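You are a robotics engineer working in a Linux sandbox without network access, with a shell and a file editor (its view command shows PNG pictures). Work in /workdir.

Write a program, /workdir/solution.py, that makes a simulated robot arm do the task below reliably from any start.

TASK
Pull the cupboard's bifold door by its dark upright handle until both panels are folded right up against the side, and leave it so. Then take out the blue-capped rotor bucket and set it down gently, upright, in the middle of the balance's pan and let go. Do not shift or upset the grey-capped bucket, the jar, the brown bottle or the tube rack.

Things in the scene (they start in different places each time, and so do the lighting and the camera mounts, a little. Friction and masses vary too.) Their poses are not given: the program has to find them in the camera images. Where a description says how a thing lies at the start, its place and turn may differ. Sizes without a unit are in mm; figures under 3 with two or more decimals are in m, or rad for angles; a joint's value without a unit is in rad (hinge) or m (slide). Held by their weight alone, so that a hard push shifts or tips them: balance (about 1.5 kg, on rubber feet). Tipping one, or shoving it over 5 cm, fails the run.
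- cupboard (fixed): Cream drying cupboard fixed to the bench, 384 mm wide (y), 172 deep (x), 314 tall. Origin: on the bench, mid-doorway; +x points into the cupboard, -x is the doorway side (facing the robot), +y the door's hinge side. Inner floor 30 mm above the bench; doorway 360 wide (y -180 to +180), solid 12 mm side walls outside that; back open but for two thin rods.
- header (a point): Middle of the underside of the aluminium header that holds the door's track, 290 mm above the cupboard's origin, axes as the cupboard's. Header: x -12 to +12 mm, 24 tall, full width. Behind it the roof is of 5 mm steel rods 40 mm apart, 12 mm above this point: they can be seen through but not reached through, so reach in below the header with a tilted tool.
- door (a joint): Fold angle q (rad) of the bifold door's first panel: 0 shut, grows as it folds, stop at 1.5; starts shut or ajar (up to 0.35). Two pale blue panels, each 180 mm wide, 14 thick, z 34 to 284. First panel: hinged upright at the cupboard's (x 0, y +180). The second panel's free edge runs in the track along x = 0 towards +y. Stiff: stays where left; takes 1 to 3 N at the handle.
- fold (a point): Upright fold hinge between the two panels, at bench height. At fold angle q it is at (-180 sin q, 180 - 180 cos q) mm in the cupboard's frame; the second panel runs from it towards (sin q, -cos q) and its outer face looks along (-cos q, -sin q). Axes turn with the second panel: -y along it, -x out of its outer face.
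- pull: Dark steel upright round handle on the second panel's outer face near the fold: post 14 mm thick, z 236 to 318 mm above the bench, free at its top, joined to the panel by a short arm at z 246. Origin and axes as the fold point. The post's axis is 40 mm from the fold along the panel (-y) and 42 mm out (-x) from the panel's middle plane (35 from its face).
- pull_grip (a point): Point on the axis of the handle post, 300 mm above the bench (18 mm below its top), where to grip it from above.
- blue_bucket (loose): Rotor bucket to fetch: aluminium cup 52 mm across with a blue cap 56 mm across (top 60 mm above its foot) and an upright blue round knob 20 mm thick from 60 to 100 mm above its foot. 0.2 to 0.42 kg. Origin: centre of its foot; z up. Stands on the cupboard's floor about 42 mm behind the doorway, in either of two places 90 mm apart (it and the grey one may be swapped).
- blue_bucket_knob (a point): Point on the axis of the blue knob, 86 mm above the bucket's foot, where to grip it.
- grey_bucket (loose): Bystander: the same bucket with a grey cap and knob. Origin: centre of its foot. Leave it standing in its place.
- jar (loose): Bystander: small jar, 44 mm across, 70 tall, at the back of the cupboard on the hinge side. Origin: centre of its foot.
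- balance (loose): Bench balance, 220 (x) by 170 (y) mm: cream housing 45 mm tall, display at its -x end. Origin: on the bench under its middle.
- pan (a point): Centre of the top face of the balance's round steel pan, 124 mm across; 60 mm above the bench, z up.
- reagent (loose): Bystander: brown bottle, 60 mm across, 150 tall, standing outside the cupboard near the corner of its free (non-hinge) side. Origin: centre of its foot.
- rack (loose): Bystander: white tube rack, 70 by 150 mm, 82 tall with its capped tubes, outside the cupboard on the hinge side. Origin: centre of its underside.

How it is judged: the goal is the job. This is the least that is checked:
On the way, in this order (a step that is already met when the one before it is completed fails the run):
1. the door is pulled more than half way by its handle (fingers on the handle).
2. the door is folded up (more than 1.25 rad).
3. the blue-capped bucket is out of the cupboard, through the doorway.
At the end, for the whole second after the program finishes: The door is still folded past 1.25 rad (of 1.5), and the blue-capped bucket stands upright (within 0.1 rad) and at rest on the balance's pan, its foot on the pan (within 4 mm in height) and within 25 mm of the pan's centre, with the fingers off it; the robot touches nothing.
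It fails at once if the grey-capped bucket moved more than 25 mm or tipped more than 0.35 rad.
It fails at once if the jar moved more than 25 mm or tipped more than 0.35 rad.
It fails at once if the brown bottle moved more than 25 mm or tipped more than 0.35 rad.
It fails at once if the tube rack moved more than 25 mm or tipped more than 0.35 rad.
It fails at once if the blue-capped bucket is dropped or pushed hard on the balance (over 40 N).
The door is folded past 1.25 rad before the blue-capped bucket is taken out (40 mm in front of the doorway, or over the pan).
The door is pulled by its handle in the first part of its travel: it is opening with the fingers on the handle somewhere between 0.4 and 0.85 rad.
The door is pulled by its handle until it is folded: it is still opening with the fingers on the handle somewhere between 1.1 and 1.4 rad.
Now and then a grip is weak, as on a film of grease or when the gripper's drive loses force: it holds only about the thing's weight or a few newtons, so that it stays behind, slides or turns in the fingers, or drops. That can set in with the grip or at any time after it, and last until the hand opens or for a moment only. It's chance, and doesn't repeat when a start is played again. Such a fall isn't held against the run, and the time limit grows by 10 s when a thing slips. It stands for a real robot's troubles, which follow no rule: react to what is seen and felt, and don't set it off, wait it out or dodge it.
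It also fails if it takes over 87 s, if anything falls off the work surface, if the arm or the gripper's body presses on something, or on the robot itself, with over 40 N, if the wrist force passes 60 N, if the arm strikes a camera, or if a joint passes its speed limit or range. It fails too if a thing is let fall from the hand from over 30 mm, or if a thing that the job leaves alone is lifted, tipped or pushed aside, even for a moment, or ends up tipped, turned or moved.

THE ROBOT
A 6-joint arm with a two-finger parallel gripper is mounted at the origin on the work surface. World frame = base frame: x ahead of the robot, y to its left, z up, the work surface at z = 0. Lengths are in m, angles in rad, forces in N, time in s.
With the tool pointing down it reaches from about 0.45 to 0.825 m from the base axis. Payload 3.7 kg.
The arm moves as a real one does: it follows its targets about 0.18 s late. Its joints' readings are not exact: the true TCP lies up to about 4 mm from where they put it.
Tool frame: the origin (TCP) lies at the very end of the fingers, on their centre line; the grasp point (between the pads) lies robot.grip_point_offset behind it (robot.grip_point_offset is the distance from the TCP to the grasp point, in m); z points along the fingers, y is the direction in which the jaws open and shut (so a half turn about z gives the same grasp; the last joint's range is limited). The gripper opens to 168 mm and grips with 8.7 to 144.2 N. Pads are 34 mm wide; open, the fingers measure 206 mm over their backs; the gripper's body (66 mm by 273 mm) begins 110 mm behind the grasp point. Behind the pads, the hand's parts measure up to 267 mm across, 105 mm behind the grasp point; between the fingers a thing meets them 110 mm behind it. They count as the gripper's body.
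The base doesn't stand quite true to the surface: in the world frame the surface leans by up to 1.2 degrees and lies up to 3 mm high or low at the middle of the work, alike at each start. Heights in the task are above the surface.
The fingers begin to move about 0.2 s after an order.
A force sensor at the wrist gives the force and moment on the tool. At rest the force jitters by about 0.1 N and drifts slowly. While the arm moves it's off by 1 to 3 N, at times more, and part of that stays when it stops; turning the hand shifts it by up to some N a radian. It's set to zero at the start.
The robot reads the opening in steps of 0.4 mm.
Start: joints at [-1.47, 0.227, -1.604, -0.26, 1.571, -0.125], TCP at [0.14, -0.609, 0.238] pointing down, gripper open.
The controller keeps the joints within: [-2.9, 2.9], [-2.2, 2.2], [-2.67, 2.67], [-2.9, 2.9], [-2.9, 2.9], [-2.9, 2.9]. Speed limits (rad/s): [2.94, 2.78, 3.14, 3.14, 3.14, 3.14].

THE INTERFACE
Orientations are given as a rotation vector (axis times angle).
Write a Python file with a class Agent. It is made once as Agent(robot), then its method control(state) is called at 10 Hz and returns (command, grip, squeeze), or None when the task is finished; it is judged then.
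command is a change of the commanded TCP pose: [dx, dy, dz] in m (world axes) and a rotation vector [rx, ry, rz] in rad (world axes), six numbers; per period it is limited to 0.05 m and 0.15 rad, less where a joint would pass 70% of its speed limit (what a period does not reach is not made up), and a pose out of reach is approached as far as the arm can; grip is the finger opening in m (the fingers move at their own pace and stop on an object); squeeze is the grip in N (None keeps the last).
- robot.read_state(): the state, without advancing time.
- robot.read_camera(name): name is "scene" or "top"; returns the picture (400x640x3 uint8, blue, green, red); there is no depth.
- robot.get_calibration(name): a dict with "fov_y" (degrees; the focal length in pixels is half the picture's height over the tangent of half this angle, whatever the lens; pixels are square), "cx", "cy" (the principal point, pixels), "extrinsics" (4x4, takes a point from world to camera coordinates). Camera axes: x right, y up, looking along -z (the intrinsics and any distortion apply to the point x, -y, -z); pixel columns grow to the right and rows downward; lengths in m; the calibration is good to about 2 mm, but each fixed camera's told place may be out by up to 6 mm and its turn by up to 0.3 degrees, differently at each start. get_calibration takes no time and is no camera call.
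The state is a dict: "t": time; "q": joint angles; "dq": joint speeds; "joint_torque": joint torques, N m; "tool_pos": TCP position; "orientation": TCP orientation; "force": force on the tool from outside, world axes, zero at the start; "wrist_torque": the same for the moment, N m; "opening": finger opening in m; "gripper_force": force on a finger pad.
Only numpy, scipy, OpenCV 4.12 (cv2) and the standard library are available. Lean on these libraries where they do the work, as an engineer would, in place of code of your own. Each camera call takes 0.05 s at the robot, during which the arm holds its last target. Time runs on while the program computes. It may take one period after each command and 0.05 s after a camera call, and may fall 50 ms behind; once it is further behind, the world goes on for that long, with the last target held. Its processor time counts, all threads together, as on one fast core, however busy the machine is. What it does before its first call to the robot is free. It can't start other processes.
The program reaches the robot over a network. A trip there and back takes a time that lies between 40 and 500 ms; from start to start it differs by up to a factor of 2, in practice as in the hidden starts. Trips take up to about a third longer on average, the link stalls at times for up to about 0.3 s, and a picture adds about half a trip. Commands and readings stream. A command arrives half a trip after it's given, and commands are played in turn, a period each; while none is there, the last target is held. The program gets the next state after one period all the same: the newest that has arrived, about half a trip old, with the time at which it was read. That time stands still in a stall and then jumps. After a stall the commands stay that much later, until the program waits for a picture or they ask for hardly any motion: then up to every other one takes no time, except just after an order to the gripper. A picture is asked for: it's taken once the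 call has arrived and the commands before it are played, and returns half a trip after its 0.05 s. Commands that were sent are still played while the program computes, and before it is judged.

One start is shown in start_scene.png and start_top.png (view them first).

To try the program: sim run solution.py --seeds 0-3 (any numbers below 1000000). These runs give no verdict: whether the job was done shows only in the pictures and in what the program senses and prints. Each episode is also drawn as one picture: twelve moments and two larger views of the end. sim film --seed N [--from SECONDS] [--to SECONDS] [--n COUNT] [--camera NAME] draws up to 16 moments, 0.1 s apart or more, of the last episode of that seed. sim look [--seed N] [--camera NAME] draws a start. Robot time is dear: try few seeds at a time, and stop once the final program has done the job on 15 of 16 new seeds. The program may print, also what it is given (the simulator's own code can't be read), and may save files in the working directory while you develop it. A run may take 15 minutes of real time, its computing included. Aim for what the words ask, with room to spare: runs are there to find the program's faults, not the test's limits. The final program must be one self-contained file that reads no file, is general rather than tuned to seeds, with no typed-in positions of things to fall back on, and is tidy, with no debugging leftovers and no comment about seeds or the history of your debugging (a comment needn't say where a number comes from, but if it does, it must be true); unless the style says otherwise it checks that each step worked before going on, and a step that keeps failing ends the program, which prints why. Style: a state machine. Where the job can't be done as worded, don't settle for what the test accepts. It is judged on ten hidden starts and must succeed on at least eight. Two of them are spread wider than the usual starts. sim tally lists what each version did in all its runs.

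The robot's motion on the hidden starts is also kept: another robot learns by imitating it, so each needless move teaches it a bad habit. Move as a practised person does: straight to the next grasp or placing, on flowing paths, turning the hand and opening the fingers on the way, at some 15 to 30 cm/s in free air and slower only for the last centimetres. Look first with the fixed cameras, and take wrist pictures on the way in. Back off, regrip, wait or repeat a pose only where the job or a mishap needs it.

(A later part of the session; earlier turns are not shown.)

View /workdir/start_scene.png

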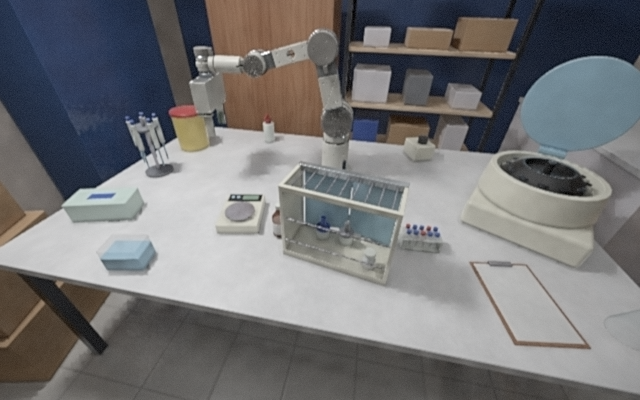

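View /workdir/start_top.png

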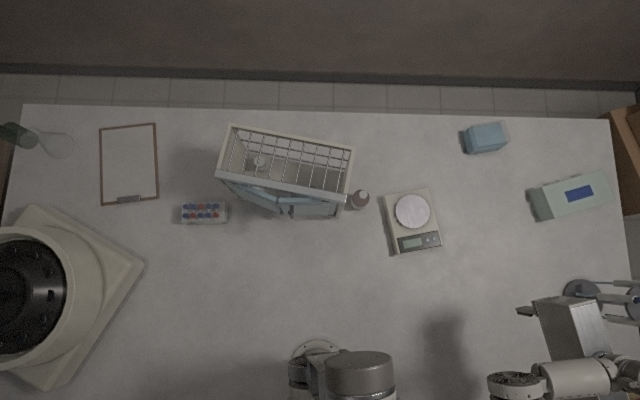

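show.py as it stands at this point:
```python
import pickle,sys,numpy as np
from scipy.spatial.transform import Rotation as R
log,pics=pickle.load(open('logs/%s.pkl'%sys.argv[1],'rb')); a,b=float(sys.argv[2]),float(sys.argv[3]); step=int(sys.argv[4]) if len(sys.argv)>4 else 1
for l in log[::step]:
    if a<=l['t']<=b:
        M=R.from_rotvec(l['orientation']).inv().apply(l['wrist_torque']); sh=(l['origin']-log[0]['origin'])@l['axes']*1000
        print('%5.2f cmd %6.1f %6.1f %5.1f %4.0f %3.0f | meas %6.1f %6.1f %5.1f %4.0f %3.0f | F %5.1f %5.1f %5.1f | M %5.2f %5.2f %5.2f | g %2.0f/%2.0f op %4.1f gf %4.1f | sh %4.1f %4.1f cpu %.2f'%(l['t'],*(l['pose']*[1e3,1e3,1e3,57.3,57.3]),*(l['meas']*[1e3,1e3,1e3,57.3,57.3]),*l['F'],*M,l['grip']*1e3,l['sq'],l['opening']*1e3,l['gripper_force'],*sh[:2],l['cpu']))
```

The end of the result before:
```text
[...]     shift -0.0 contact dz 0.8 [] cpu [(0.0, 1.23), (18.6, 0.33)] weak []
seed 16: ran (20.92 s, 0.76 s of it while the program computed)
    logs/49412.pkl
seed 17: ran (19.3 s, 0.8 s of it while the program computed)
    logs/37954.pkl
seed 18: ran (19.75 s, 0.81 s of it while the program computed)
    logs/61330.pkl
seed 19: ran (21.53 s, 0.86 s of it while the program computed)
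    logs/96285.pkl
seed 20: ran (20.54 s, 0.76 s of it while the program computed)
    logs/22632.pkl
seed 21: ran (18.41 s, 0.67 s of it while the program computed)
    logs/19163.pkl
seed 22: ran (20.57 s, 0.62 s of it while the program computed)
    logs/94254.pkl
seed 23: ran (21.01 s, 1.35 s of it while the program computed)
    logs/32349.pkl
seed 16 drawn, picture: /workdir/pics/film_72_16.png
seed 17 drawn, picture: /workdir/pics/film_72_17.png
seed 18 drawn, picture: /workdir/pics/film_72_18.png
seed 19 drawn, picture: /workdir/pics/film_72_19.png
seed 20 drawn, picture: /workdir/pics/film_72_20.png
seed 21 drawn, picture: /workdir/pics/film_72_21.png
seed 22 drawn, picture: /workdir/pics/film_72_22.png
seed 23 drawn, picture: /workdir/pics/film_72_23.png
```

```bash
cd /workdir && python3 show.py 96285 4.6 8.4; echo; python3 show.py 61330 4.8 7.0; ls -t pics | head -30; sim tally --help
```

```text
 4.63 cmd  -64.2  -48.1 354.0   -1   0 | meas  -88.2 -142.6 371.8  -10   0 | F   0.8   1.6  -0.4 | M  0.01 -0.01 -0.01 | g 46/14 op 46.0 gf  0.0 | sh  0.0  0.0 cpu 0.00
 4.74 cmd  -62.1  -44.8 341.4   -0   0 | meas  -82.5 -117.1 372.7   -7   0 | F  -0.5   0.8   2.0 | M  0.03 -0.01 -0.01 | g 46/14 op 46.0 gf  0.0 | sh  0.0  0.0 cpu 0.00
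 4.83 cmd  -61.2  -43.9 328.4   -0   0 | meas  -78.2  -98.0 372.2   -6   0 | F  -1.2   0.9  -0.4 | M  0.04 -0.01 -0.01 | g 46/14 op 46.0 gf  0.0 | sh  0.0  0.0 cpu 0.00
 4.94 cmd  -61.0  -43.7 318.2   -0   0 | meas  -73.6  -78.5 369.7   -4   0 | F   0.1  -0.1  -0.6 | M  0.04 -0.00 -0.00 | g 46/14 op 46.0 gf  0.0 | sh  0.0  0.0 cpu 0.00
 5.03 cmd  -61.0  -43.7 310.9   -0   0 | meas  -70.2  -65.2 365.6   -3   0 | F   0.4   1.4  -1.3 | M  0.08 -0.01  0.01 | g 46/14 op 46.0 gf  0.0 | sh  0.0  0.0 cpu 0.00
 5.12 cmd  -61.0  -43.7 307.1   -0   0 | meas  -66.5  -55.3 360.1   -2   0 | F  -0.4   1.2   1.3 | M  0.11  0.01 -0.01 | g  0/14 op 46.0 gf  0.0 | sh  0.0  0.0 cpu 0.00
 5.22 cmd  -61.0  -43.7 305.0    0   0 | meas  -63.5  -49.0 350.3   -1   0 | F   0.5   1.6   0.5 | M  0.06  0.02 -0.00 | g  0/14 op 46.0 gf  0.0 | sh  0.0  0.0 cpu 0.00
 5.33 cmd  -61.0  -43.7 305.0    0   0 | meas  -62.1  -46.0 337.3   -0   0 | F   0.0   0.4   0.5 | M  0.00  0.01 -0.01 | g  0/14 op 46.0 gf  0.0 | sh  0.0  0.0 cpu 0.00
 5.44 cmd  -61.0  -43.7 305.0    0   0 | meas  -61.5  -45.0 325.6   -0   0 | F  -0.4   0.5  -0.7 | M -0.03 -0.00  0.01 | g  0/14 op 46.0 gf  0.0 | sh  0.0  0.0 cpu 0.00
 5.53 cmd  -61.0  -43.7 305.0    0   0 | meas  -61.2  -44.7 317.8   -0   0 | F  -0.8   0.6  -1.3 | M -0.05 -0.02 -0.02 | g  0/14 op 46.0 gf  0.0 | sh  0.0  0.0 cpu 0.00
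 5.62 cmd  -61.0  -43.7 305.0    0   0 | meas  -61.0  -44.6 312.3   -0   0 | F  -0.8  -0.2  -1.5 | M -0.04 -0.01 -0.01 | g  0/14 op 46.0 gf  0.0 | sh  0.0  0.0 cpu 0.00
 5.73 cmd  -61.0  -43.7 305.0    0   0 | meas  -60.9  -44.4 308.5   -0   0 | F   0.0   0.2  -1.0 | M -0.04 -0.01  0.00 | g  0/14 op 35.2 gf  0.0 | sh  0.0  0.0 cpu 0.00
 5.84 cmd  -63.6  -44.5 305.0    0   0 | meas  -60.5  -43.7 307.0   -0   0 | F   0.1 -21.3   8.0 | M -5.81  0.27  0.12 | g  0/14 op 19.1 gf 10.1 | sh  0.0 -1.5 cpu 0.00
 5.92 cmd  -71.3  -44.9 305.0    0   0 | meas  -59.4  -46.2 307.0   -0   0 | F  -0.6 -15.7   4.9 | M -4.51  0.18  0.09 | g  0/14 op 13.8 gf 12.8 | sh  0.0 -1.5 cpu 0.02
 6.03 cmd  -84.1  -43.5 305.0    0   0 | meas  -59.3  -46.1 307.0   -0   0 | F   0.4 -17.3   5.2 | M -4.71  0.30  0.10 | g  0/14 op 13.8 gf 14.0 | sh  0.0 -1.5 cpu 0.07
 6.12 cmd  -98.7  -38.4 305.0    0   0 | meas  -59.2  -46.1 307.0   -0   0 | F   0.4 -17.5   5.4 | M -4.79  0.33  0.13 | g  0/14 op 13.8 gf 14.0 | sh  0.0 -1.5 cpu 0.09
 6.23 cmd -111.6  -29.7 305.0    0   0 | meas  -59.2  -46.2 306.9   -0   0 | F   1.4 -14.4   9.1 | M -3.97  0.59  0.09 | g  0/14 op 13.8 gf 14.0 | sh  0.0 -1.5 cpu 0.07
 6.33 cmd -122.0  -18.3 305.0    0   0 | meas  -60.5  -46.4 306.9   -0   0 | F   4.5 -10.8   8.6 | M -2.88  1.23 -0.03 | g  0/14 op 13.8 gf 14.0 | sh  0.0 -1.5 cpu 0.05
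 6.43 cmd -130.2   -5.1 305.0    0   0 | meas  -65.5  -47.0 306.9   -0   0 | F   5.5  -8.4   9.9 | M -2.34  1.34 -0.10 | g  0/14 op 13.8 gf 14.0 | sh  0.0 -1.5 cpu 0.11
 6.53 cmd -136.4    9.1 305.0    0   0 | meas  -74.1  -47.1 307.0   -0   0 | F   3.4 -12.1   9.9 | M -3.65  1.04 -0.04 | g  0/14 op 13.8 gf 14.0 | sh  0.0 -1.5 cpu 0.09
 6.63 cmd -141.0   23.9 305.0    0   0 | meas  -87.6  -44.7 307.0   -0   0 | F  -1.1 -20.0   7.7 | M -5.32 -0.28  0.04 | g  0/14 op 13.8 gf 14.0 | sh  0.0 -1.5 cpu 0.07
 6.73 cmd -144.4   39.1 305.0    0   0 | meas -100.8  -38.9 307.0   -0   1 | F -10.3 -25.0  10.4 | M -7.04 -2.82  0.15 | g  0/14 op 13.8 gf 13.9 | sh  0.0 -1.5 cpu 0.04
 6.84 cmd -146.9   54.4 305.0    0   0 | meas -113.6  -28.4 306.9   -0   0 | F -20.5 -24.9  12.7 | M -6.94 -5.41  0.17 | g  0/14 op 13.8 gf 13.7 | sh  0.0 -1.5 cpu 0.01
 6.92 cmd -148.3   69.9 305.0    0   0 | meas -122.4  -16.7 306.7   -0   0 | F -21.6 -17.3  14.4 | M -4.74 -5.50  0.09 | g  0/14 op 13.8 gf 13.9 | sh  0.0 -1.5 cpu 0.07
 7.03 cmd -148.2   85.0 305.0    0   0 | meas -131.1   -0.4 306.9    0   0 | F   2.1  -2.4  -0.5 | M -0.79  0.60 -0.19 | g  0/14 op 13.8 gf 14.0 | sh  0.0 -1.5 cpu 0.05
 7.14 cmd -147.4   97.7 305.0    0   0 | meas -137.0   15.3 306.8    0   0 | F   1.8  -2.1   3.8 | M -0.78  0.67 -0.17 | g  0/14 op 13.8 gf 14.0 | sh  0.0 -1.5 cpu 0.04
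 7.23 cmd -146.5  107.5 305.0    0   0 | meas -140.8   28.9 306.8    0   0 | F   2.8  -3.5   2.4 | M -0.73  0.74 -0.18 | g  0/14 op 13.8 gf 14.0 | sh  0.0 -1.5 cpu 0.03
 7.33 cmd -145.6  114.4 305.0    0   0 | meas -143.7   42.9 306.8    0   0 | F   4.9  -2.4   1.3 | M -0.60  1.39 -0.16 | g  0/14 op 13.8 gf 14.0 | sh  0.0 -1.5 cpu 0.00
 7.44 cmd -145.1  117.9 305.0    0   0 | meas -145.9   60.6 306.8    0   0 | F   5.5  -2.0   2.8 | M -0.63  1.76 -0.15 | g  0/14 op 13.8 gf 14.0 | sh  0.0 -1.5 cpu 0.00
 7.53 cmd -144.8  120.2 305.0    0   0 | meas -146.6   74.4 306.7    0   0 | F   4.4  -2.3   4.4 | M -0.65  1.28 -0.17 | g  0/14 op 13.8 gf 14.0 | sh  0.0 -1.5 cpu 0.00
 7.63 cmd -144.8  120.2 305.0    0   0 | meas -146.5   88.3 306.7    0   0 | F   4.1  -1.9   6.2 | M -0.65  0.98 -0.17 | g  0/14 op 13.8 gf 14.0 | sh  0.0 -1.5 cpu 0.00
 7.72 cmd -144.8  120.2 305.0    0   0 | meas -145.9   98.9 306.6    0   0 | F   3.1  -1.7   7.6 | M -0.56  0.99 -0.15 | g  0/14 op 13.8 gf 14.0 | sh  0.0 -1.5 cpu 0.00
 7.84 cmd -144.8  120.2 305.0    0   0 | meas -145.0  109.0 306.5    0   0 | F   3.4  -2.0   8.7 | M -0.54  1.01 -0.16 | g  0/14 op 13.8 gf 14.0 | sh  0.0 -1.5 cpu 0.00
 7.94 cmd -144.8  120.2 305.0    0   0 | meas -144.4  114.4 306.5    0   0 | F   2.9  -1.9   7.6 | M -0.58  1.03 -0.15 | g  0/14 op 13.8 gf 14.0 | sh  0.0 -1.5 cpu 0.00
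 8.04 cmd -144.8  120.2 305.0    0   0 | meas -144.0  117.5 306.5    0   0 | F   2.5  -1.6   8.0 | M -0.55  0.86 -0.17 | g  0/14 op 13.8 gf 14.0 | sh  0.0 -1.5 cpu 0.00
 8.13 cmd -144.8  120.2 305.0    0   0 | meas -143.9  118.7 306.5    0   0 | F   2.8  -1.8   7.1 | M -0.59  0.90 -0.17 | g 46/14 op 13.8 gf 14.0 | sh  0.0 -1.5 cpu 0.00
 8.24 cmd -144.8  120.2 305.0    0   0 | meas -143.8  118.8 306.4    0   0 | F  -2.6  -8.2   8.4 | M -2.38 -0.50 -0.07 | g 46/14 op 13.8 gf 14.0 | sh  0.0 -1.5 cpu 0.00
 8.34 cmd -144.7  120.3 307.7    0   0 | meas -143.8  118.8 306.4    0   0 | F  -2.7  -8.6   7.7 | M -2.42 -0.50 -0.07 | g 46/14 op 13.8 gf 14.0 | sh  0.0 -1.5 cpu 0.00

 4.86 cmd  -86.5  -41.3 310.9   -0   0 | meas  -99.8  -74.1 366.9   -4  -0 | F   0.8  -0.1   1.0 | M  0.06  0.00 -0.01 | g 46/14 op 46.0 gf  0.0 | sh  0.0  0.0 cpu 0.00
 4.97 cmd  -86.5  -41.3 307.1   -0   0 | meas  -95.1  -59.4 361.4   -3  -0 | F   0.6   0.0   1.0 | M  0.08  0.01  0.00 | g  0/14 op 46.0 gf  0.0 | sh  0.0  0.0 cpu 0.00
 5.07 cmd  -86.5  -41.3 305.0    0   0 | meas  -90.8  -50.2 354.8   -2   0 | F  -0.2  -0.0   0.9 | M  0.08  0.02 -0.03 | g  0/14 op 46.0 gf  0.0 | sh  0.0  0.0 cpu 0.00
 5.16 cmd  -86.5  -41.3 305.0    0   0 | meas  -88.4  -45.7 345.0   -1   0 | F   0.1  -0.5   0.4 | M  0.05  0.00 -0.01 | g  0/14 op 46.0 gf  0.0 | sh  0.0  0.0 cpu 0.00
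 5.27 cmd  -86.5  -41.3 305.0    0   0 | meas  -87.2  -43.6 331.9   -0   0 | F   0.6  -1.3  -0.8 | M  0.00 -0.00 -0.02 | g  0/14 op 46.0 gf  0.0 | sh  0.0  0.0 cpu 0.00
 5.37 cmd  -86.5  -41.3 305.0    0   0 | meas  -86.7  -43.0 321.7   -0   0 | F  -0.1  -0.9  -0.3 | M -0.04 -0.01 -0.02 | g  0/14 op 46.0 gf  0.0 | sh  0.0  0.0 cpu 0.00
 5.47 cmd  -86.5  -41.3 305.0    0   0 | meas  -86.5  -42.8 314.3   -0   0 | F  -0.2  -0.8  -1.1 | M -0.04 -0.03 -0.01 | g  0/14 op 46.0 gf  0.0 | sh  0.0  0.0 cpu 0.00
 5.56 cmd  -86.5  -41.3 305.0    0   0 | meas  -86.4  -42.5 310.1   -0   0 | F   0.9  -1.2  -0.3 | M -0.03 -0.03 -0.02 | g  0/14 op 43.4 gf  0.0 | sh  0.0  0.0 cpu 0.00
 5.67 cmd  -86.5  -41.3 305.0    0   0 | meas  -86.3  -42.2 307.5   -0   0 | F   0.4  -1.2  -0.4 | M -0.05 -0.02 -0.02 | g  0/14 op 29.2 gf  0.0 | sh  0.0  0.0 cpu 0.00
 5.77 cmd  -89.5  -41.6 305.0    0   0 | meas  -85.2  -41.3 306.8   -0   0 | F  -9.4 -32.0  16.2 | M -8.13 -2.74  0.07 | g  0/14 op 14.2 gf 14.4 | sh -0.0 -4.5 cpu 0.00
 5.86 cmd  -97.2  -39.3 305.0    0   0 | meas  -84.8  -41.7 306.9   -0   0 | F  -8.2 -23.3  13.4 | M -6.10 -2.19  0.06 | g  0/14 op 13.8 gf 13.9 | sh -0.0 -4.5 cpu 0.01
 5.97 cmd -109.1  -32.8 305.0    0   0 | meas  -84.8  -41.7 306.9   -0   0 | F  -8.7 -24.8  13.9 | M -6.49 -2.27  0.06 | g  0/14 op 13.8 gf 13.9 | sh -0.0 -4.5 cpu 0.07
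 6.07 cmd -120.9  -22.3 305.0    0   0 | meas  -84.7  -41.7 306.8   -0   0 | F  -8.7 -24.9  14.6 | M -6.50 -2.27  0.06 | g  0/14 op 13.8 gf 13.9 | sh -0.0 -4.5 cpu 0.08
 6.17 cmd -129.9   -9.3 305.0    0   0 | meas  -85.2  -41.8 306.8   -0   0 | F  -1.0 -13.9  12.5 | M -3.59 -0.31  0.05 | g  0/14 op 13.8 gf 13.9 | sh -0.0 -4.5 cpu 0.08
 6.27 cmd -136.7    5.1 305.0    0   0 | meas  -88.6  -41.0 306.8   -0   0 | F   4.7  -2.3   4.1 | M -0.47  1.08 -0.16 | g  0/14 op 13.8 gf 14.0 | sh -0.0 -4.5 cpu 0.06
 6.37 cmd -141.5   20.1 305.0    0   0 | meas  -95.5  -38.5 306.8   -0   0 | F   6.2  -0.2   2.3 | M  0.57  1.69 -0.17 | g  0/14 op 13.8 gf 14.0 | sh -0.0 -4.5 cpu 0.05
 6.47 cmd -144.9   35.6 305.0    0   0 | meas -105.7  -33.1 306.8   -0   0 | F   4.5  -3.8   1.8 | M -0.70  1.22 -0.21 | g  0/14 op 13.8 gf 14.0 | sh -0.0 -4.5 cpu 0.09
 6.57 cmd -146.9   51.3 305.0    0   0 | meas -116.5  -24.2 306.9   -0   0 | F   3.2  -5.6  -0.8 | M -0.99  0.86 -0.21 | g  0/14 op 13.8 gf 14.0 | sh -0.0 -4.5 cpu 0.07
 6.67 cmd -147.8   67.2 305.0    0   0 | meas -125.8  -11.9 307.0   -0   0 | F   3.6  -5.1  -0.4 | M -0.89  0.76 -0.21 | g  0/14 op 13.8 gf 14.0 | sh -0.0 -4.5 cpu 0.07
 6.76 cmd -147.7   82.8 305.0    0   0 | meas -132.9    0.7 307.0    0   0 | F   2.5  -3.9   2.6 | M -0.83  0.78 -0.23 | g  0/14 op 13.8 gf 14.0 | sh -0.0 -4.5 cpu 0.04
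 6.87 cmd -147.0   96.0 305.0    0   0 | meas -139.1   16.7 306.9    0   0 | F   3.2  -4.4   2.6 | M -0.81  0.71 -0.22 | g  0/14 op 13.8 gf 14.0 | sh -0.0 -4.5 cpu 0.01
 6.97 cmd -146.0  106.3 305.0    0   0 | meas -142.8   32.0 306.9    0   0 | F   2.5  -5.0   3.7 | M -0.80  0.69 -0.21 | g  0/14 op 13.8 gf 14.0 | sh -0.0 -4.5 cpu 0.08
film_72_23.png
film_72_22.png
film_72_21.png
film_72_20.png
film_72_19.png
film_72_18.png
film_72_17.png
film_72_16.png
film_63_8.png
film_61_13.png
film_64_25.png
film_62_22.png
film_20_1.png
film_20_0.png
film_18_1.png
film_17_1.png
look_1.png
usage: sim tally [-h] [program]

positional arguments:
  program

options:
  -h, --help  show this help message and exit
```

```bash
cd /workdir && python3 - <<'E'
import pickle,numpy as np,os
for i in ['20028','22007','31917','11880']:
    log,pics=pickle.load(open('logs/%s.pkl'%i,'rb'))
    F=np.array([np.linalg.norm(l['F']) for l in log]); t=[l['t'] for l in log]
    print(i,len(pics),t[-1],[(round(t[k],1),log[k]['F'].round().astype(int).tolist(),(log[k]['meas']*[1e3,1e3,1e3,57.3,57.3]).round().astype(int).tolist(),round(log[k]['opening']*1e3)) for k in range(1,len(F)-1) if F[k]>6 and F[k]==F[max(0,k-5):k+6].max()])
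E
```

```text
20028 6 19.7333 [(6.2, [7, 0, 10], [-81, -42, 307, 0, 0], 14), (8.1, [-5, -11, 14], [-142, 121, 306, 0, 0], 14), (16.4, [-2, 1, 11], [-165, -462, 150, -10, 43], 20)]
22007 4 18.475 [(5.8, [5, -19, 4], [-45, -42, 307, 0, 0], 18), (7.8, [6, -2, 13], [-145, 96, 307, 0, 0], 14), (17.5, [-4, 1, 14], [-90, -425, 151, 31, 44], 20)]
31917 4 17.05 [(5.8, [-8, 4, 13], [-45, -40, 307, 0, 0], 14), (7.0, [5, -3, 10], [-143, 33, 307, 0, 0], 14), (7.5, [5, -2, 11], [-147, 113, 306, 0, 0], 14), (16.1, [-4, 3, 12], [-254, -382, 152, 21, 42], 20)]
11880 2 21.4833 [(6.3, [6, -24, -4], [-53, -47, 307, 0, 0], 14), (7.4, [5, -12, 11], [-62, -48, 306, 0, 0], 14), (8.4, [20, 2, -5], [-143, 52, 307, 0, 0], 14), (13.5, [-2, 1, 7], [37, 17, 121, 23, 49], 19), (19.7, [-6, 7, 14], [-317, -630, 154, 17, 49], 20)]
```

```bash
cd /workdir && python3 show.py 11880 10.5 15.0
```

View /workdir/pics/film_62_22.png

```text
10.57 cmd -113.4   19.6 313.3    8  12 | meas -137.2   89.0 358.9    3   4 | F   0.8   3.4   0.4 | M  0.06 -0.23 -0.04 | g 46/14 op 46.0 gf  0.0 | sh  0.0  0.0 cpu 0.00
10.68 cmd -105.4    6.2 297.0    9  15 | meas -132.7   72.0 355.4    4   6 | F  -0.5   2.1   1.6 | M  0.01 -0.30 -0.04 | g 46/14 op 46.0 gf  0.0 | sh  0.0  0.0 cpu 0.00
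10.78 cmd  -97.0   -5.8 280.1   11  17 | meas -126.9   54.2 346.5    5   8 | F  -0.4   4.0   1.4 | M -0.04 -0.38 -0.05 | g 46/14 op 46.0 gf  0.0 | sh  0.0  0.0 cpu 0.00
10.88 cmd  -88.7  -15.5 263.6   12  20 | meas -120.0   37.3 333.9    7  10 | F  -0.2   2.2   1.3 | M -0.06 -0.50 -0.04 | g 46/14 op 46.0 gf  0.0 | sh  0.0  0.0 cpu 0.00
10.97 cmd  -80.9  -22.3 248.0   13  23 | meas -112.4   21.9 319.2    8  12 | F   1.1   1.7   1.9 | M -0.05 -0.61 -0.06 | g 46/14 op 46.0 gf  0.0 | sh  0.0  0.0 cpu 0.00
11.07 cmd  -73.4  -26.4 233.3   15  26 | meas -104.2    8.1 304.0    9  15 | F  -1.4   2.8   2.9 | M -0.04 -0.71 -0.06 | g 46/14 op 46.0 gf  0.0 | sh  0.0  0.0 cpu 0.00
11.18 cmd  -66.2  -28.1 219.3   16  28 | meas  -95.0   -5.0 286.3   11  18 | F  -0.1   2.6   1.1 | M -0.07 -0.85 -0.05 | g 46/14 op 46.0 gf  0.0 | sh  0.0  0.0 cpu 0.00
11.28 cmd  -58.8  -27.6 205.7   17  31 | meas  -86.8  -15.0 269.7   12  20 | F   0.6   2.9   0.7 | M -0.09 -0.99 -0.05 | g 46/14 op 46.0 gf  0.0 | sh  0.0  0.0 cpu 0.00
11.38 cmd  -51.0  -24.9 192.4   18  34 | meas  -79.6  -21.8 255.2   13  23 | F   0.7   2.4   1.0 | M -0.09 -1.09 -0.05 | g 46/14 op 46.0 gf  0.0 | sh  0.0  0.0 cpu 0.00
11.47 cmd  -41.8  -20.3 178.7   19  36 | meas  -72.0  -26.7 240.2   14  25 | F   0.5   1.2  -0.8 | M -0.09 -1.22 -0.05 | g 46/14 op 46.0 gf  0.0 | sh  0.0  0.0 cpu 0.00
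11.57 cmd  -29.6  -13.9 164.6   20  39 | meas  -64.5  -29.0 226.1   15  28 | F  -0.8   1.9   0.5 | M -0.07 -1.34 -0.06 | g 46/14 op 46.0 gf  0.0 | sh  0.0  0.0 cpu 0.00
11.68 cmd  -16.0   -7.1 152.5   21  42 | meas  -56.2  -29.0 211.4   16  31 | F  -1.7   1.0   0.3 | M -0.05 -1.47 -0.06 | g 46/14 op 46.0 gf  0.0 | sh  0.0  0.0 cpu 0.00
11.78 cmd   -3.1   -0.6 142.8   22  44 | meas  -48.6  -26.9 199.3   17  33 | F  -0.7   1.9   0.9 | M -0.04 -1.57 -0.05 | g 46/14 op 46.0 gf  0.0 | sh  0.0  0.0 cpu 0.00
11.88 cmd    8.5    5.3 135.2   23  46 | meas  -39.6  -22.6 185.1   18  36 | F  -2.1   2.7   2.1 | M  0.00 -1.70 -0.07 | g 46/14 op 46.0 gf  0.0 | sh  0.0  0.0 cpu 0.00
11.97 cmd   18.5   10.0 129.3   23  47 | meas  -28.4  -16.9 170.2   20  39 | F  -0.8  -0.3   1.5 | M -0.01 -1.79 -0.06 | g 46/14 op 46.0 gf  0.0 | sh  0.0  0.0 cpu 0.00
12.07 cmd   26.5   13.6 124.8   23  48 | meas  -16.5  -11.0 155.8   21  41 | F   0.8   2.8  -1.9 | M -0.02 -1.91 -0.07 | g 46/14 op 46.0 gf  0.0 | sh  0.0  0.0 cpu 0.00
12.18 cmd   32.3   16.1 121.6   23  48 | meas   -4.6   -5.4 144.5   22  43 | F  -1.2   2.6   0.1 | M -0.04 -1.99 -0.07 | g 46/14 op 46.0 gf  0.0 | sh  0.0  0.0 cpu 0.00
12.28 cmd   35.8   17.6 119.7   23  49 | meas    7.4    0.9 135.8   22  45 | F  -0.5   2.2  -0.3 | M -0.00 -2.00 -0.07 | g 46/14 op 46.0 gf  0.0 | sh  0.0  0.0 cpu 0.00
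12.38 cmd   37.0   18.1 119.0   23  49 | meas   16.4    5.5 130.5   23  46 | F  -0.8   1.8  -0.1 | M  0.00 -2.03 -0.07 | g 46/14 op 46.0 gf  0.0 | sh  0.0  0.0 cpu 0.00
12.48 cmd   37.0   18.1 119.0   23  49 | meas   25.1    9.9 125.7   23  47 | F  -1.1   2.9   0.6 | M -0.01 -2.05 -0.07 | g  0/40 op 46.0 gf  0.0 | sh  0.0  0.0 cpu 0.00
12.58 cmd   37.0   18.1 119.0   23  49 | meas   30.9   12.8 122.7   23  48 | F   0.1   2.9   0.2 | M -0.02 -2.07 -0.07 | g  0/40 op 46.0 gf  0.0 | sh  0.0  0.0 cpu 0.00
12.68 cmd   37.0   18.1 119.0   23  49 | meas   34.5   15.0 121.2   23  48 | F  -0.7   2.4   1.0 | M -0.00 -2.07 -0.06 | g  0/40 op 46.0 gf  0.0 | sh  0.0  0.0 cpu 0.00
12.78 cmd   37.0   18.1 119.0   23  49 | meas   36.1   16.3 120.8   23  49 | F  -1.0   2.3   0.7 | M  0.01 -2.08 -0.07 | g  0/40 op 46.0 gf  0.0 | sh  0.0  0.0 cpu 0.00
12.88 cmd   37.0   18.1 119.0   23  49 | meas   36.8   16.9 121.0   23  49 | F  -0.5   2.3   0.5 | M -0.01 -2.07 -0.06 | g  0/40 op 42.6 gf  0.0 | sh  0.0  0.0 cpu 0.00
12.98 cmd   37.0   18.1 119.0   23  49 | meas   37.1   17.1 121.3   23  49 | F  -0.2   1.3   1.3 | M -0.20 -2.02 -0.07 | g  0/40 op 27.7 gf  0.3 | sh  0.0  0.0 cpu 0.00
13.07 cmd   37.0   18.1 119.0   23  49 | meas   37.2   17.3 121.1   23  49 | F  -1.0   1.4   3.0 | M -0.20 -1.79 -0.06 | g  0/40 op 19.4 gf 40.0 | sh  0.0  0.0 cpu 0.00
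13.18 cmd   37.0   18.1 119.0   23  49 | meas   37.3   17.4 121.1   23  49 | F  -1.6   1.1   5.6 | M -0.17 -1.35 -0.06 | g  0/40 op 19.4 gf 40.0 | sh  0.0  0.0 cpu 0.00
13.28 cmd   37.0   18.1 119.0   23  49 | meas   37.3   17.5 121.1   23  49 | F  -1.7   0.9   6.7 | M -0.22 -1.12 -0.07 | g  0/40 op 19.4 gf 40.0 | sh  0.0  0.0 cpu 0.00
13.38 cmd   37.0   18.1 119.0   23  49 | meas   37.3   17.5 121.1   23  49 | F  -1.5   1.1   6.8 | M -0.22 -1.14 -0.04 | g  0/40 op 19.4 gf 40.0 | sh  0.0  0.0 cpu 0.00
13.47 cmd   36.9   18.0 121.7   23  49 | meas   37.3   17.5 121.1   23  49 | F  -1.7   0.9   6.8 | M -0.23 -1.14 -0.06 | g  0/40 op 19.4 gf 40.0 | sh  0.0  0.0 cpu 0.00
13.57 cmd   34.6   16.6 128.5   23  49 | meas   37.3   17.5 121.1   23  49 | F  -1.6   1.0   6.8 | M -0.23 -1.14 -0.07 | g  0/40 op 19.4 gf 40.0 | sh  0.0  0.0 cpu 0.00
13.68 cmd   27.3   12.1 135.5   22  50 | meas   37.3   17.5 121.1   23  49 | F  -1.4   0.9   6.6 | M -0.23 -1.14 -0.04 | g  0/40 op 19.4 gf 40.0 | sh  0.0  0.0 cpu 0.00
13.78 cmd   15.2    4.8 144.3   21  50 | meas   37.3   17.5 121.1   23  49 | F  -0.3   1.6   1.2 | M -0.16 -2.01 -0.06 | g  0/40 op 19.4 gf 40.0 | sh  0.0  0.0 cpu 0.00
13.88 cmd    0.1   -5.0 150.2   20  51 | meas   36.0   17.6 122.0   23  49 | F   0.3   2.5  -3.1 | M  0.04 -2.72 -0.06 | g  0/40 op 19.4 gf 40.0 | sh  0.0  0.0 cpu 0.00
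13.97 cmd  -16.2  -18.5 152.6   19  51 | meas   33.4   16.8 127.4   23  49 | F   0.3   3.8  -2.7 | M  0.04 -2.66 -0.08 | g  0/40 op 19.4 gf 40.0 | sh  0.0  0.0 cpu 0.00
14.07 cmd  -30.2  -34.7 153.5   19  50 | meas   26.3   12.2 135.9   22  50 | F   0.7   2.8  -2.4 | M  0.02 -2.65 -0.07 | g  0/40 op 19.4 gf 40.0 | sh  0.0  0.0 cpu 0.00
14.18 cmd  -42.3  -52.5 153.8   18  50 | meas   15.3    5.0 142.6   21  50 | F   1.2   2.8  -0.8 | M  0.03 -2.72 -0.07 | g  0/40 op 19.4 gf 40.0 | sh  0.0  0.0 cpu 0.00
14.28 cmd  -53.4  -71.1 153.7   18  50 | meas    0.4   -5.4 149.4   20  51 | F  -1.4   3.0  -1.0 | M  0.10 -2.67 -0.06 | g  0/40 op 19.4 gf 40.0 | sh  0.0  0.0 cpu 0.00
14.38 cmd  -63.9  -89.9 153.4   18  50 | meas  -13.1  -17.0 152.4   20  51 | F  -1.7   3.0  -0.9 | M  0.12 -2.75 -0.05 | g  0/40 op 19.4 gf 40.0 | sh  0.0  0.0 cpu 0.00
14.47 cmd  -74.0 -109.0 153.0   18  50 | meas  -27.0  -32.5 153.4   19  51 | F  -1.9   4.9  -2.8 | M  0.10 -2.80 -0.06 | g  0/40 op 19.4 gf 40.0 | sh  0.0  0.0 cpu 0.00
14.57 cmd  -83.8 -128.2 152.6   18  50 | meas  -39.5  -50.0 153.7   18  50 | F  -1.6   4.2  -2.6 | M  0.05 -2.81 -0.06 | g  0/40 op 19.4 gf 40.0 | sh  0.0  0.0 cpu 0.00
14.68 cmd  -93.5 -147.6 152.1   17  49 | meas  -51.8  -70.1 153.8   18  50 | F  -0.7   2.2  -2.4 | M  0.01 -2.78 -0.06 | g  0/40 op 19.4 gf 40.0 | sh  0.0  0.0 cpu 0.00
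14.78 cmd -102.9 -167.0 151.8   17  49 | meas  -61.6  -87.4 154.2   18  50 | F   0.5   2.2  -2.6 | M  0.01 -2.74 -0.07 | g  0/40 op 19.4 gf 40.0 | sh  0.0  0.0 cpu 0.00
14.88 cmd -112.3 -186.5 151.5   17  49 | meas  -71.8 -106.5 153.8   18  50 | F  -0.4   1.6  -1.1 | M  0.00 -2.77 -0.08 | g  0/40 op 19.4 gf 40.0 | sh  0.0  0.0 cpu 0.00
14.97 cmd -121.5 -206.0 151.3   17  49 | meas  -81.8 -125.8 153.3   18  50 | F  -0.6   2.1  -2.2 | M  0.01 -2.77 -0.06 | g  0/40 op 19.4 gf 40.0 | sh  0.0  0.0 cpu 0.00
```

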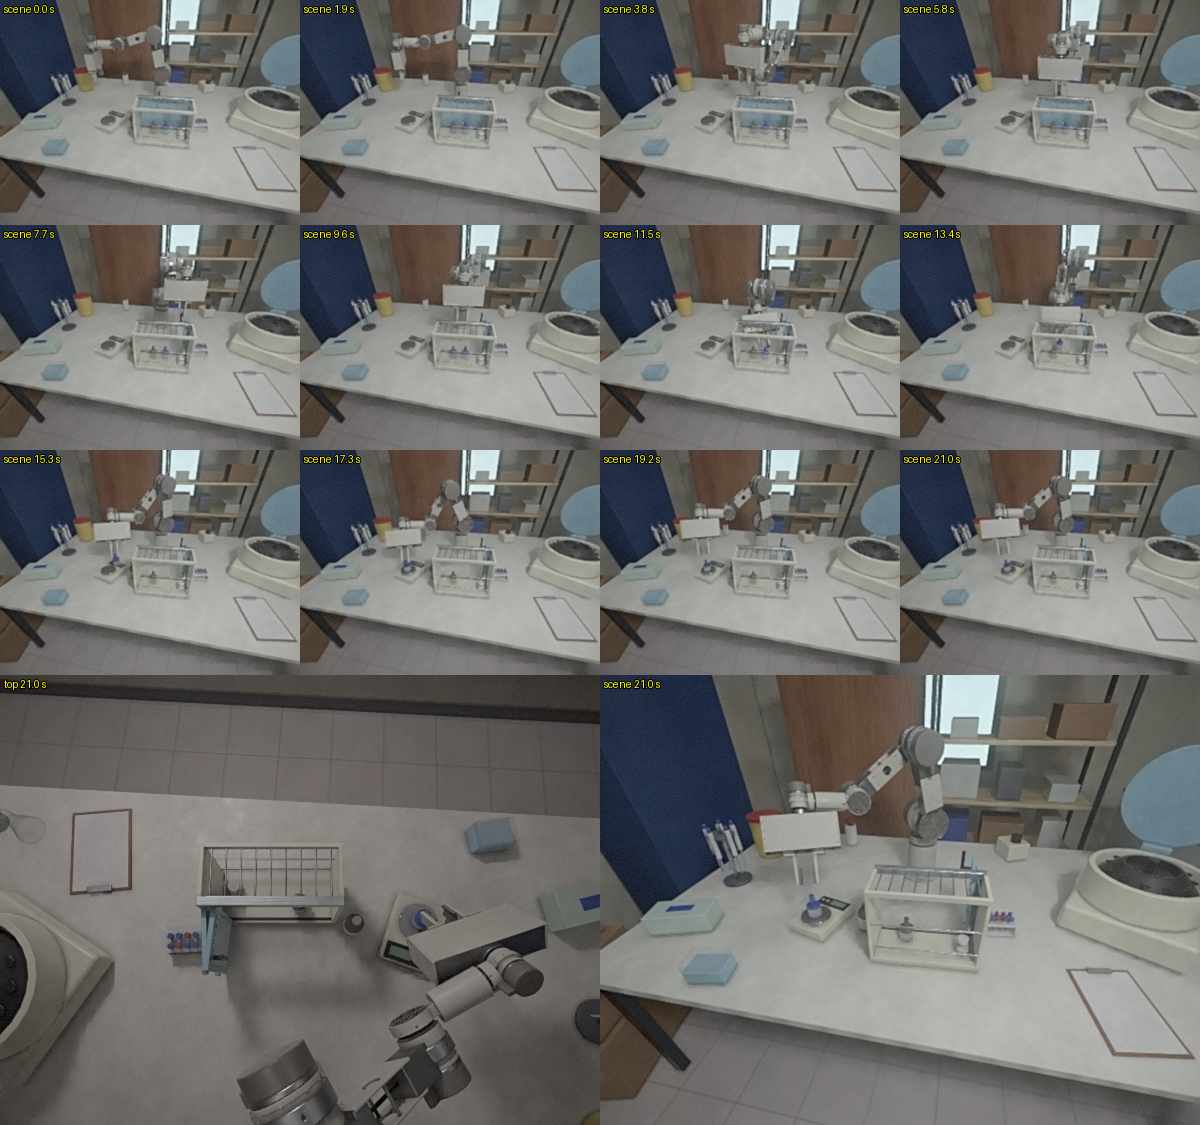

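```bash
cd /workdir && python3 - <<'E'
import pickle,numpy as np,cv2
rows=[]
for i in ['20028','22007','31917']:
    log,pics=pickle.load(open('logs/%s.pkl'%i,'rb'))
    r=[]
    for n,(x0,x1,y0,y1) in (('top',(130,450,130,330)),('scene',(200,480,170,345))):
        p=[q[2] for q in pics if q[1]==n]
        a,b=[cv2.cvtColor(q[y0:y1,x0:x1],cv2.COLOR_BGR2GRAY) for q in (p[0],p[-1])]
        im=cv2.merge([a,a,b]); r.append(cv2.resize(im,(800,500),interpolation=cv2.INTER_CUBIC))
    rows.append(np.hstack(r))
cv2.imwrite('d.png',np.vstack(rows))
E
```

View /workdir/d.png

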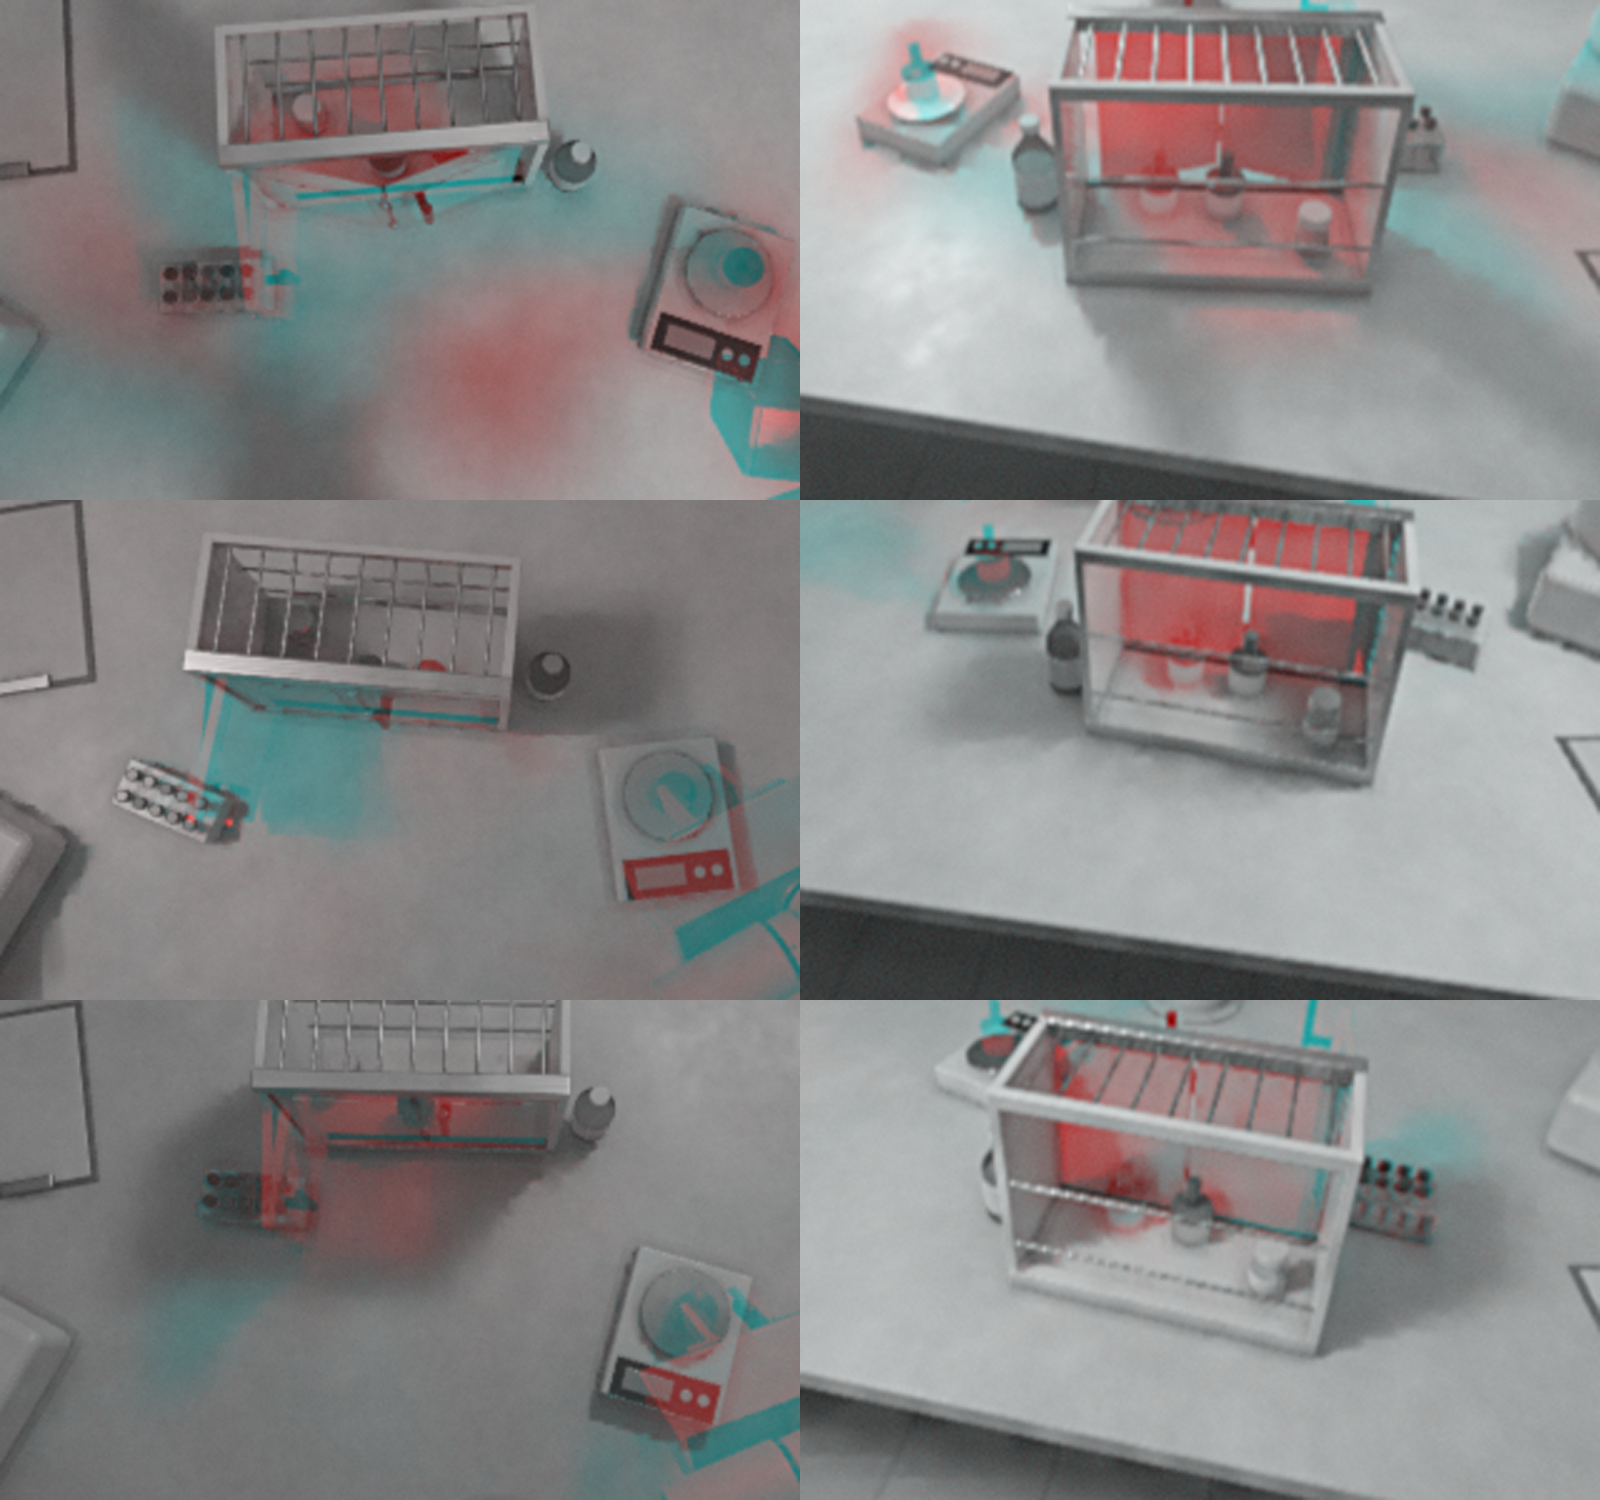

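```bash
cd /workdir && cat t12.py; ls data | head -5; cat t14.py; cat t11.py; cat t9.py
```

```text
import pickle,time,glob
exec(open('solution.py').read())
np.set_printoptions(precision=3,suppress=True,linewidth=200)
def one(l):
    seed,k=l.split(); d=pickle.load(open('data/s%05d.pkl'%int(k),'rb'))
    f=find_cupboard([View(Camera.from_calibration(d[n+'_cal'],400),d[n]) for n in CAMERAS])
    if not f: return 0,seed+' no cupboard'
    a=object.__new__(Agent); m=a.survey_things([d[n] for n in CAMERAS],*f); s=a.site
    if m: return 0,seed+' missing '+m
    pw=s.axes@s.pan+s.origin
    return np.hypot(*s.origin[:2]),'%s r %.3f %s yaw %.2f lean %s fold %.2f pan %s r %.2f bottle %s bucket %s'%(seed,np.hypot(*s.origin[:2]),s.origin,np.arctan2(s.axes[1,0],s.axes[0,0]),s.axes[:2,2],s.fold,pw[:2],np.hypot(*pw[:2]),s.bottle[:2],s.bucket.foot[:2])
from multiprocessing import Pool
for r,t in sorted(Pool(4).map(one,open('ids.txt').readlines())): print(t)
kin.pkl
p00.pkl
p01.pkl
p02.pkl
p03.pkl
import pickle,time,glob
exec(open('solution.py').read().replace("    score, bucket = max(found","    OUT.append([(round(float(s),1),int(b.foot[1]*1000)) for s,b in found])\n    score, bucket = max(found").replace("    if likeness(rough) < 10","    OUT.append((round(rough,2),int(likeness(rough))))\n    if likeness(rough) < 10"))
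OUT=[]
def one(f):
    OUT.clear(); d=pickle.load(open(f,'rb'))
    a=object.__new__(Agent); m=a.survey_things([d[n] for n in CAMERAS],*find_cupboard([View(Camera.from_calibration(d[n+'_cal'],400),d[n]) for n in CAMERAS])); s=a.site
    V=[View(c,d[n]) for c,n in zip(a.cameras,CAMERAS)]
    find_bucket(V,s.screens(),s.support_height,s.pan,.12,True)
    v=V[0]; z=7;h=17; o=(v.camera.project(handle_place(s.fold)+[.015,.015,.3])-h).astype(int); im=cv2.resize(v.image[o[1]:o[1]+2*h,o[0]:o[0]+2*h],None,fx=z,fy=z,interpolation=cv2.INTER_CUBIC)
    im=np.uint8(np.clip(im*(130/im.mean()),0,255))
    for sh in [circle(handle_place(s.fold)+.318*UP,UP,.007)]+[b.corners()[1::2] for b in door_panels(s.fold)]: cv2.polylines(im,[cv2.convexHull(np.int32((v.camera.project(sh)-o+.5)*z))],True,(0,0,255))
    return '%s %s %.3f %s'%(f[5:-4],m,s.fold,OUT),im
from multiprocessing import Pool
R=Pool(4).map(one,sorted(glob.glob('data/[ps]*.pkl')))
for r in R: print(r[0].replace('np.float64',''))
cv2.imwrite('b.png',np.vstack([np.hstack([r[1] for r in R[i:i+8]]) for i in range(0,56,8)]))
import sys
src=open('t9.py').read().split("if __name__")[0].replace("open('part2.py').read()","""open('part2.py').read().replace('raise Failure("the arm has no clear way to where it must go")','raise Failure("noway lvl=%s %.2f "%(level,best[0])+diag(self,best[1],self.margins))')""")
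exec(src)
def diag(P,poses,margins):
    cl=P.clearances(poses); v=cl-np.minimum(margins-.008,.001); i,j=np.unravel_index(v.argmin(),v.shape)
    return 'i=%d obst=%d/%d cl=%.1f pose=%s'%(i,j,len(P.obstacles),cl[i,j]*1e3,poses[i])
def rand(seed):
    g=np.random.default_rng(seed); d=pickle.load(open('data/p00.pkl','rb'))
    while True:
        r,b,yaw=g.uniform(.495,.74) if seed%2 else g.uniform(.495,.56),g.uniform(-.2,.45),g.uniform(-.3,.3)
        s=Site(turn_z(yaw),r*heading(b)); s.fold=1.5
        pw=np.array([g.uniform(.33,.62),g.uniform(-.53,-.22),.06]); s.pan=s.from_world(pw); s.balance=balance_housing(s.pan,g.uniform(-.4,.4)-yaw)
        s.bottle=np.array([g.uniform(-.03,.08),g.uniform(-.27,-.235),0])
        if np.hypot(*pw[:2])>.46 and s.balance.distance(s.bottle)>.045 and s.balance.distance(line((0,-.19,0),(.16,-.19,0),.02)).min()>.03 and s.pan[1]<-.3: break
    s.cams=[Camera.from_calibration(d[n+'_cal'],400).in_frame(s.axes,s.origin) for n in CAMERAS]
    y=g.choice([-.076,.014])+g.uniform(-.004,.004)
    s.bucket=Bucket(np.array([.04,y,.03]),UP); s.neighbours=[np.array([.04,y+d,.03]) for d in (-.09,.09) if abs(y+d)<.152]; return s,(r,b,yaw,y,np.hypot(*(s.axes@s.bucket.foot+s.origin)[:2]),np.hypot(*pw[:2]))
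def one(seed):
    s,info=rand(seed)
    try: (r,c,l),T=run(plan_fetch(s,np.r_[handle_place(1.5)[:2],POST_GRIP,0,0],True,s.cams))
    except Failure as e: return info[4],'FAIL %d %s %s'%(seed,np.round(info,3).tolist(),e)
    P=Planner(s,OPEN); cr=P.clearances(r)[30:]; P=Planner(s,.02,load=(s.bucket.hull()-c[0,:3])@hand_axes(c[0])); cc=P.clearances(c)[15:-25]
    m=min(cr[:,:-6].min(),cc[:,2:-6].min()); a=min(cr[:,-6:].min(),cc[:,-6:].min())
    return info[4],('tight %d %s %.0f %.0f cpu %.1f'%(seed,np.round(info,3).tolist(),m*1e3,a*1e3,sum(T)) if m<.009 or a<.002 or sum(T)>2 else '')
if __name__=='__main__':
    from multiprocessing import Pool
    s=mk(13,-.076)
    try: run(plan_fetch(s,np.r_[handle_place(1.5)[:2],POST_GRIP,0,0],True,s.cams))
    except Failure as e: print(e)
    for r,t in sorted(Pool(4).map(one,range(240))):
        if t: print(t)
import pickle,time,sys
exec(open('part1.py').read()+open('part2.py').read())
np.set_printoptions(precision=2,suppress=True,linewidth=220)
def run(g):
    T=[]
    while True:
        t=time.process_time()
        try: next(g); T.append(time.process_time()-t)
        except StopIteration as e: return e.value,T
def mk(k,y=None,shift=0):
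    A,o,f,pan,yaw,b,foot=pickle.load(open('sites.pkl','rb'))[k]; d=pickle.load(open('data/p%02d.pkl'%k,'rb'))
    s=Site(A,o+[shift,0,0]); s.f0=f; s.fold=1.5; s.pan=pan-[shift,0,0]; s.balance=balance_housing(s.pan,yaw); s.bottle=b if b[1]>-.3 else np.array([.01,-.24,0])
    s.cams=[Camera.from_calibration(d[n+'_cal'],400).in_frame(A,s.origin) for n in CAMERAS]
    y=foot[1] if y is None else y
    s.bucket=Bucket(np.array([.04,y,.03]),UP); s.neighbours=[np.array([.04,y+d,.03]) for d in (-.09,.09) if abs(y+d)<.152]; return s
if __name__=='__main__':
  for k in range(16):
    for y in (-.076,.014):
        s=mk(k,y,float(sys.argv[1]))
        try: (r,c,l),T=run(plan_fetch(s,np.r_[handle_place(1.5)[:2],POST_GRIP,0,0],True,s.cams))
        except Failure as e: print(k,y,s.origin,e); continue
        P=Planner(s,OPEN); cr=P.clearances(r)[30:]; 
        P=Planner(s,.02,load=(s.bucket.hull()-c[0,:3])@hand_axes(c[0])); cc=P.clearances(c)[15:-25]
        print(k,y,s.origin[:2],'grasp',np.degrees(c[0,3:]).round(),'reach %.0f/%.0f carry %.0f(%d)/%.0f'%(cr[:,:-6].min()*1e3,cr[:,-6:].min()*1e3,cc[:,2:-6].min()*1e3,cc[:,2:-6].min(0).argmin()+2,cc[:,-6:].min()*1e3),'tilt',np.degrees(c[0,4]-c[:,4].min()).round(),'endyaw',np.degrees(c[-1,3]).round(),'zmax %.3f'%c[:,2].max(),'T',len(timed(s,r,.27)),len(timed(s,c,.25)),'leave',l[-1]-l[0],'cpu %.2f %.2f n%d'%(sum(T),max(T),len(T)))
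```

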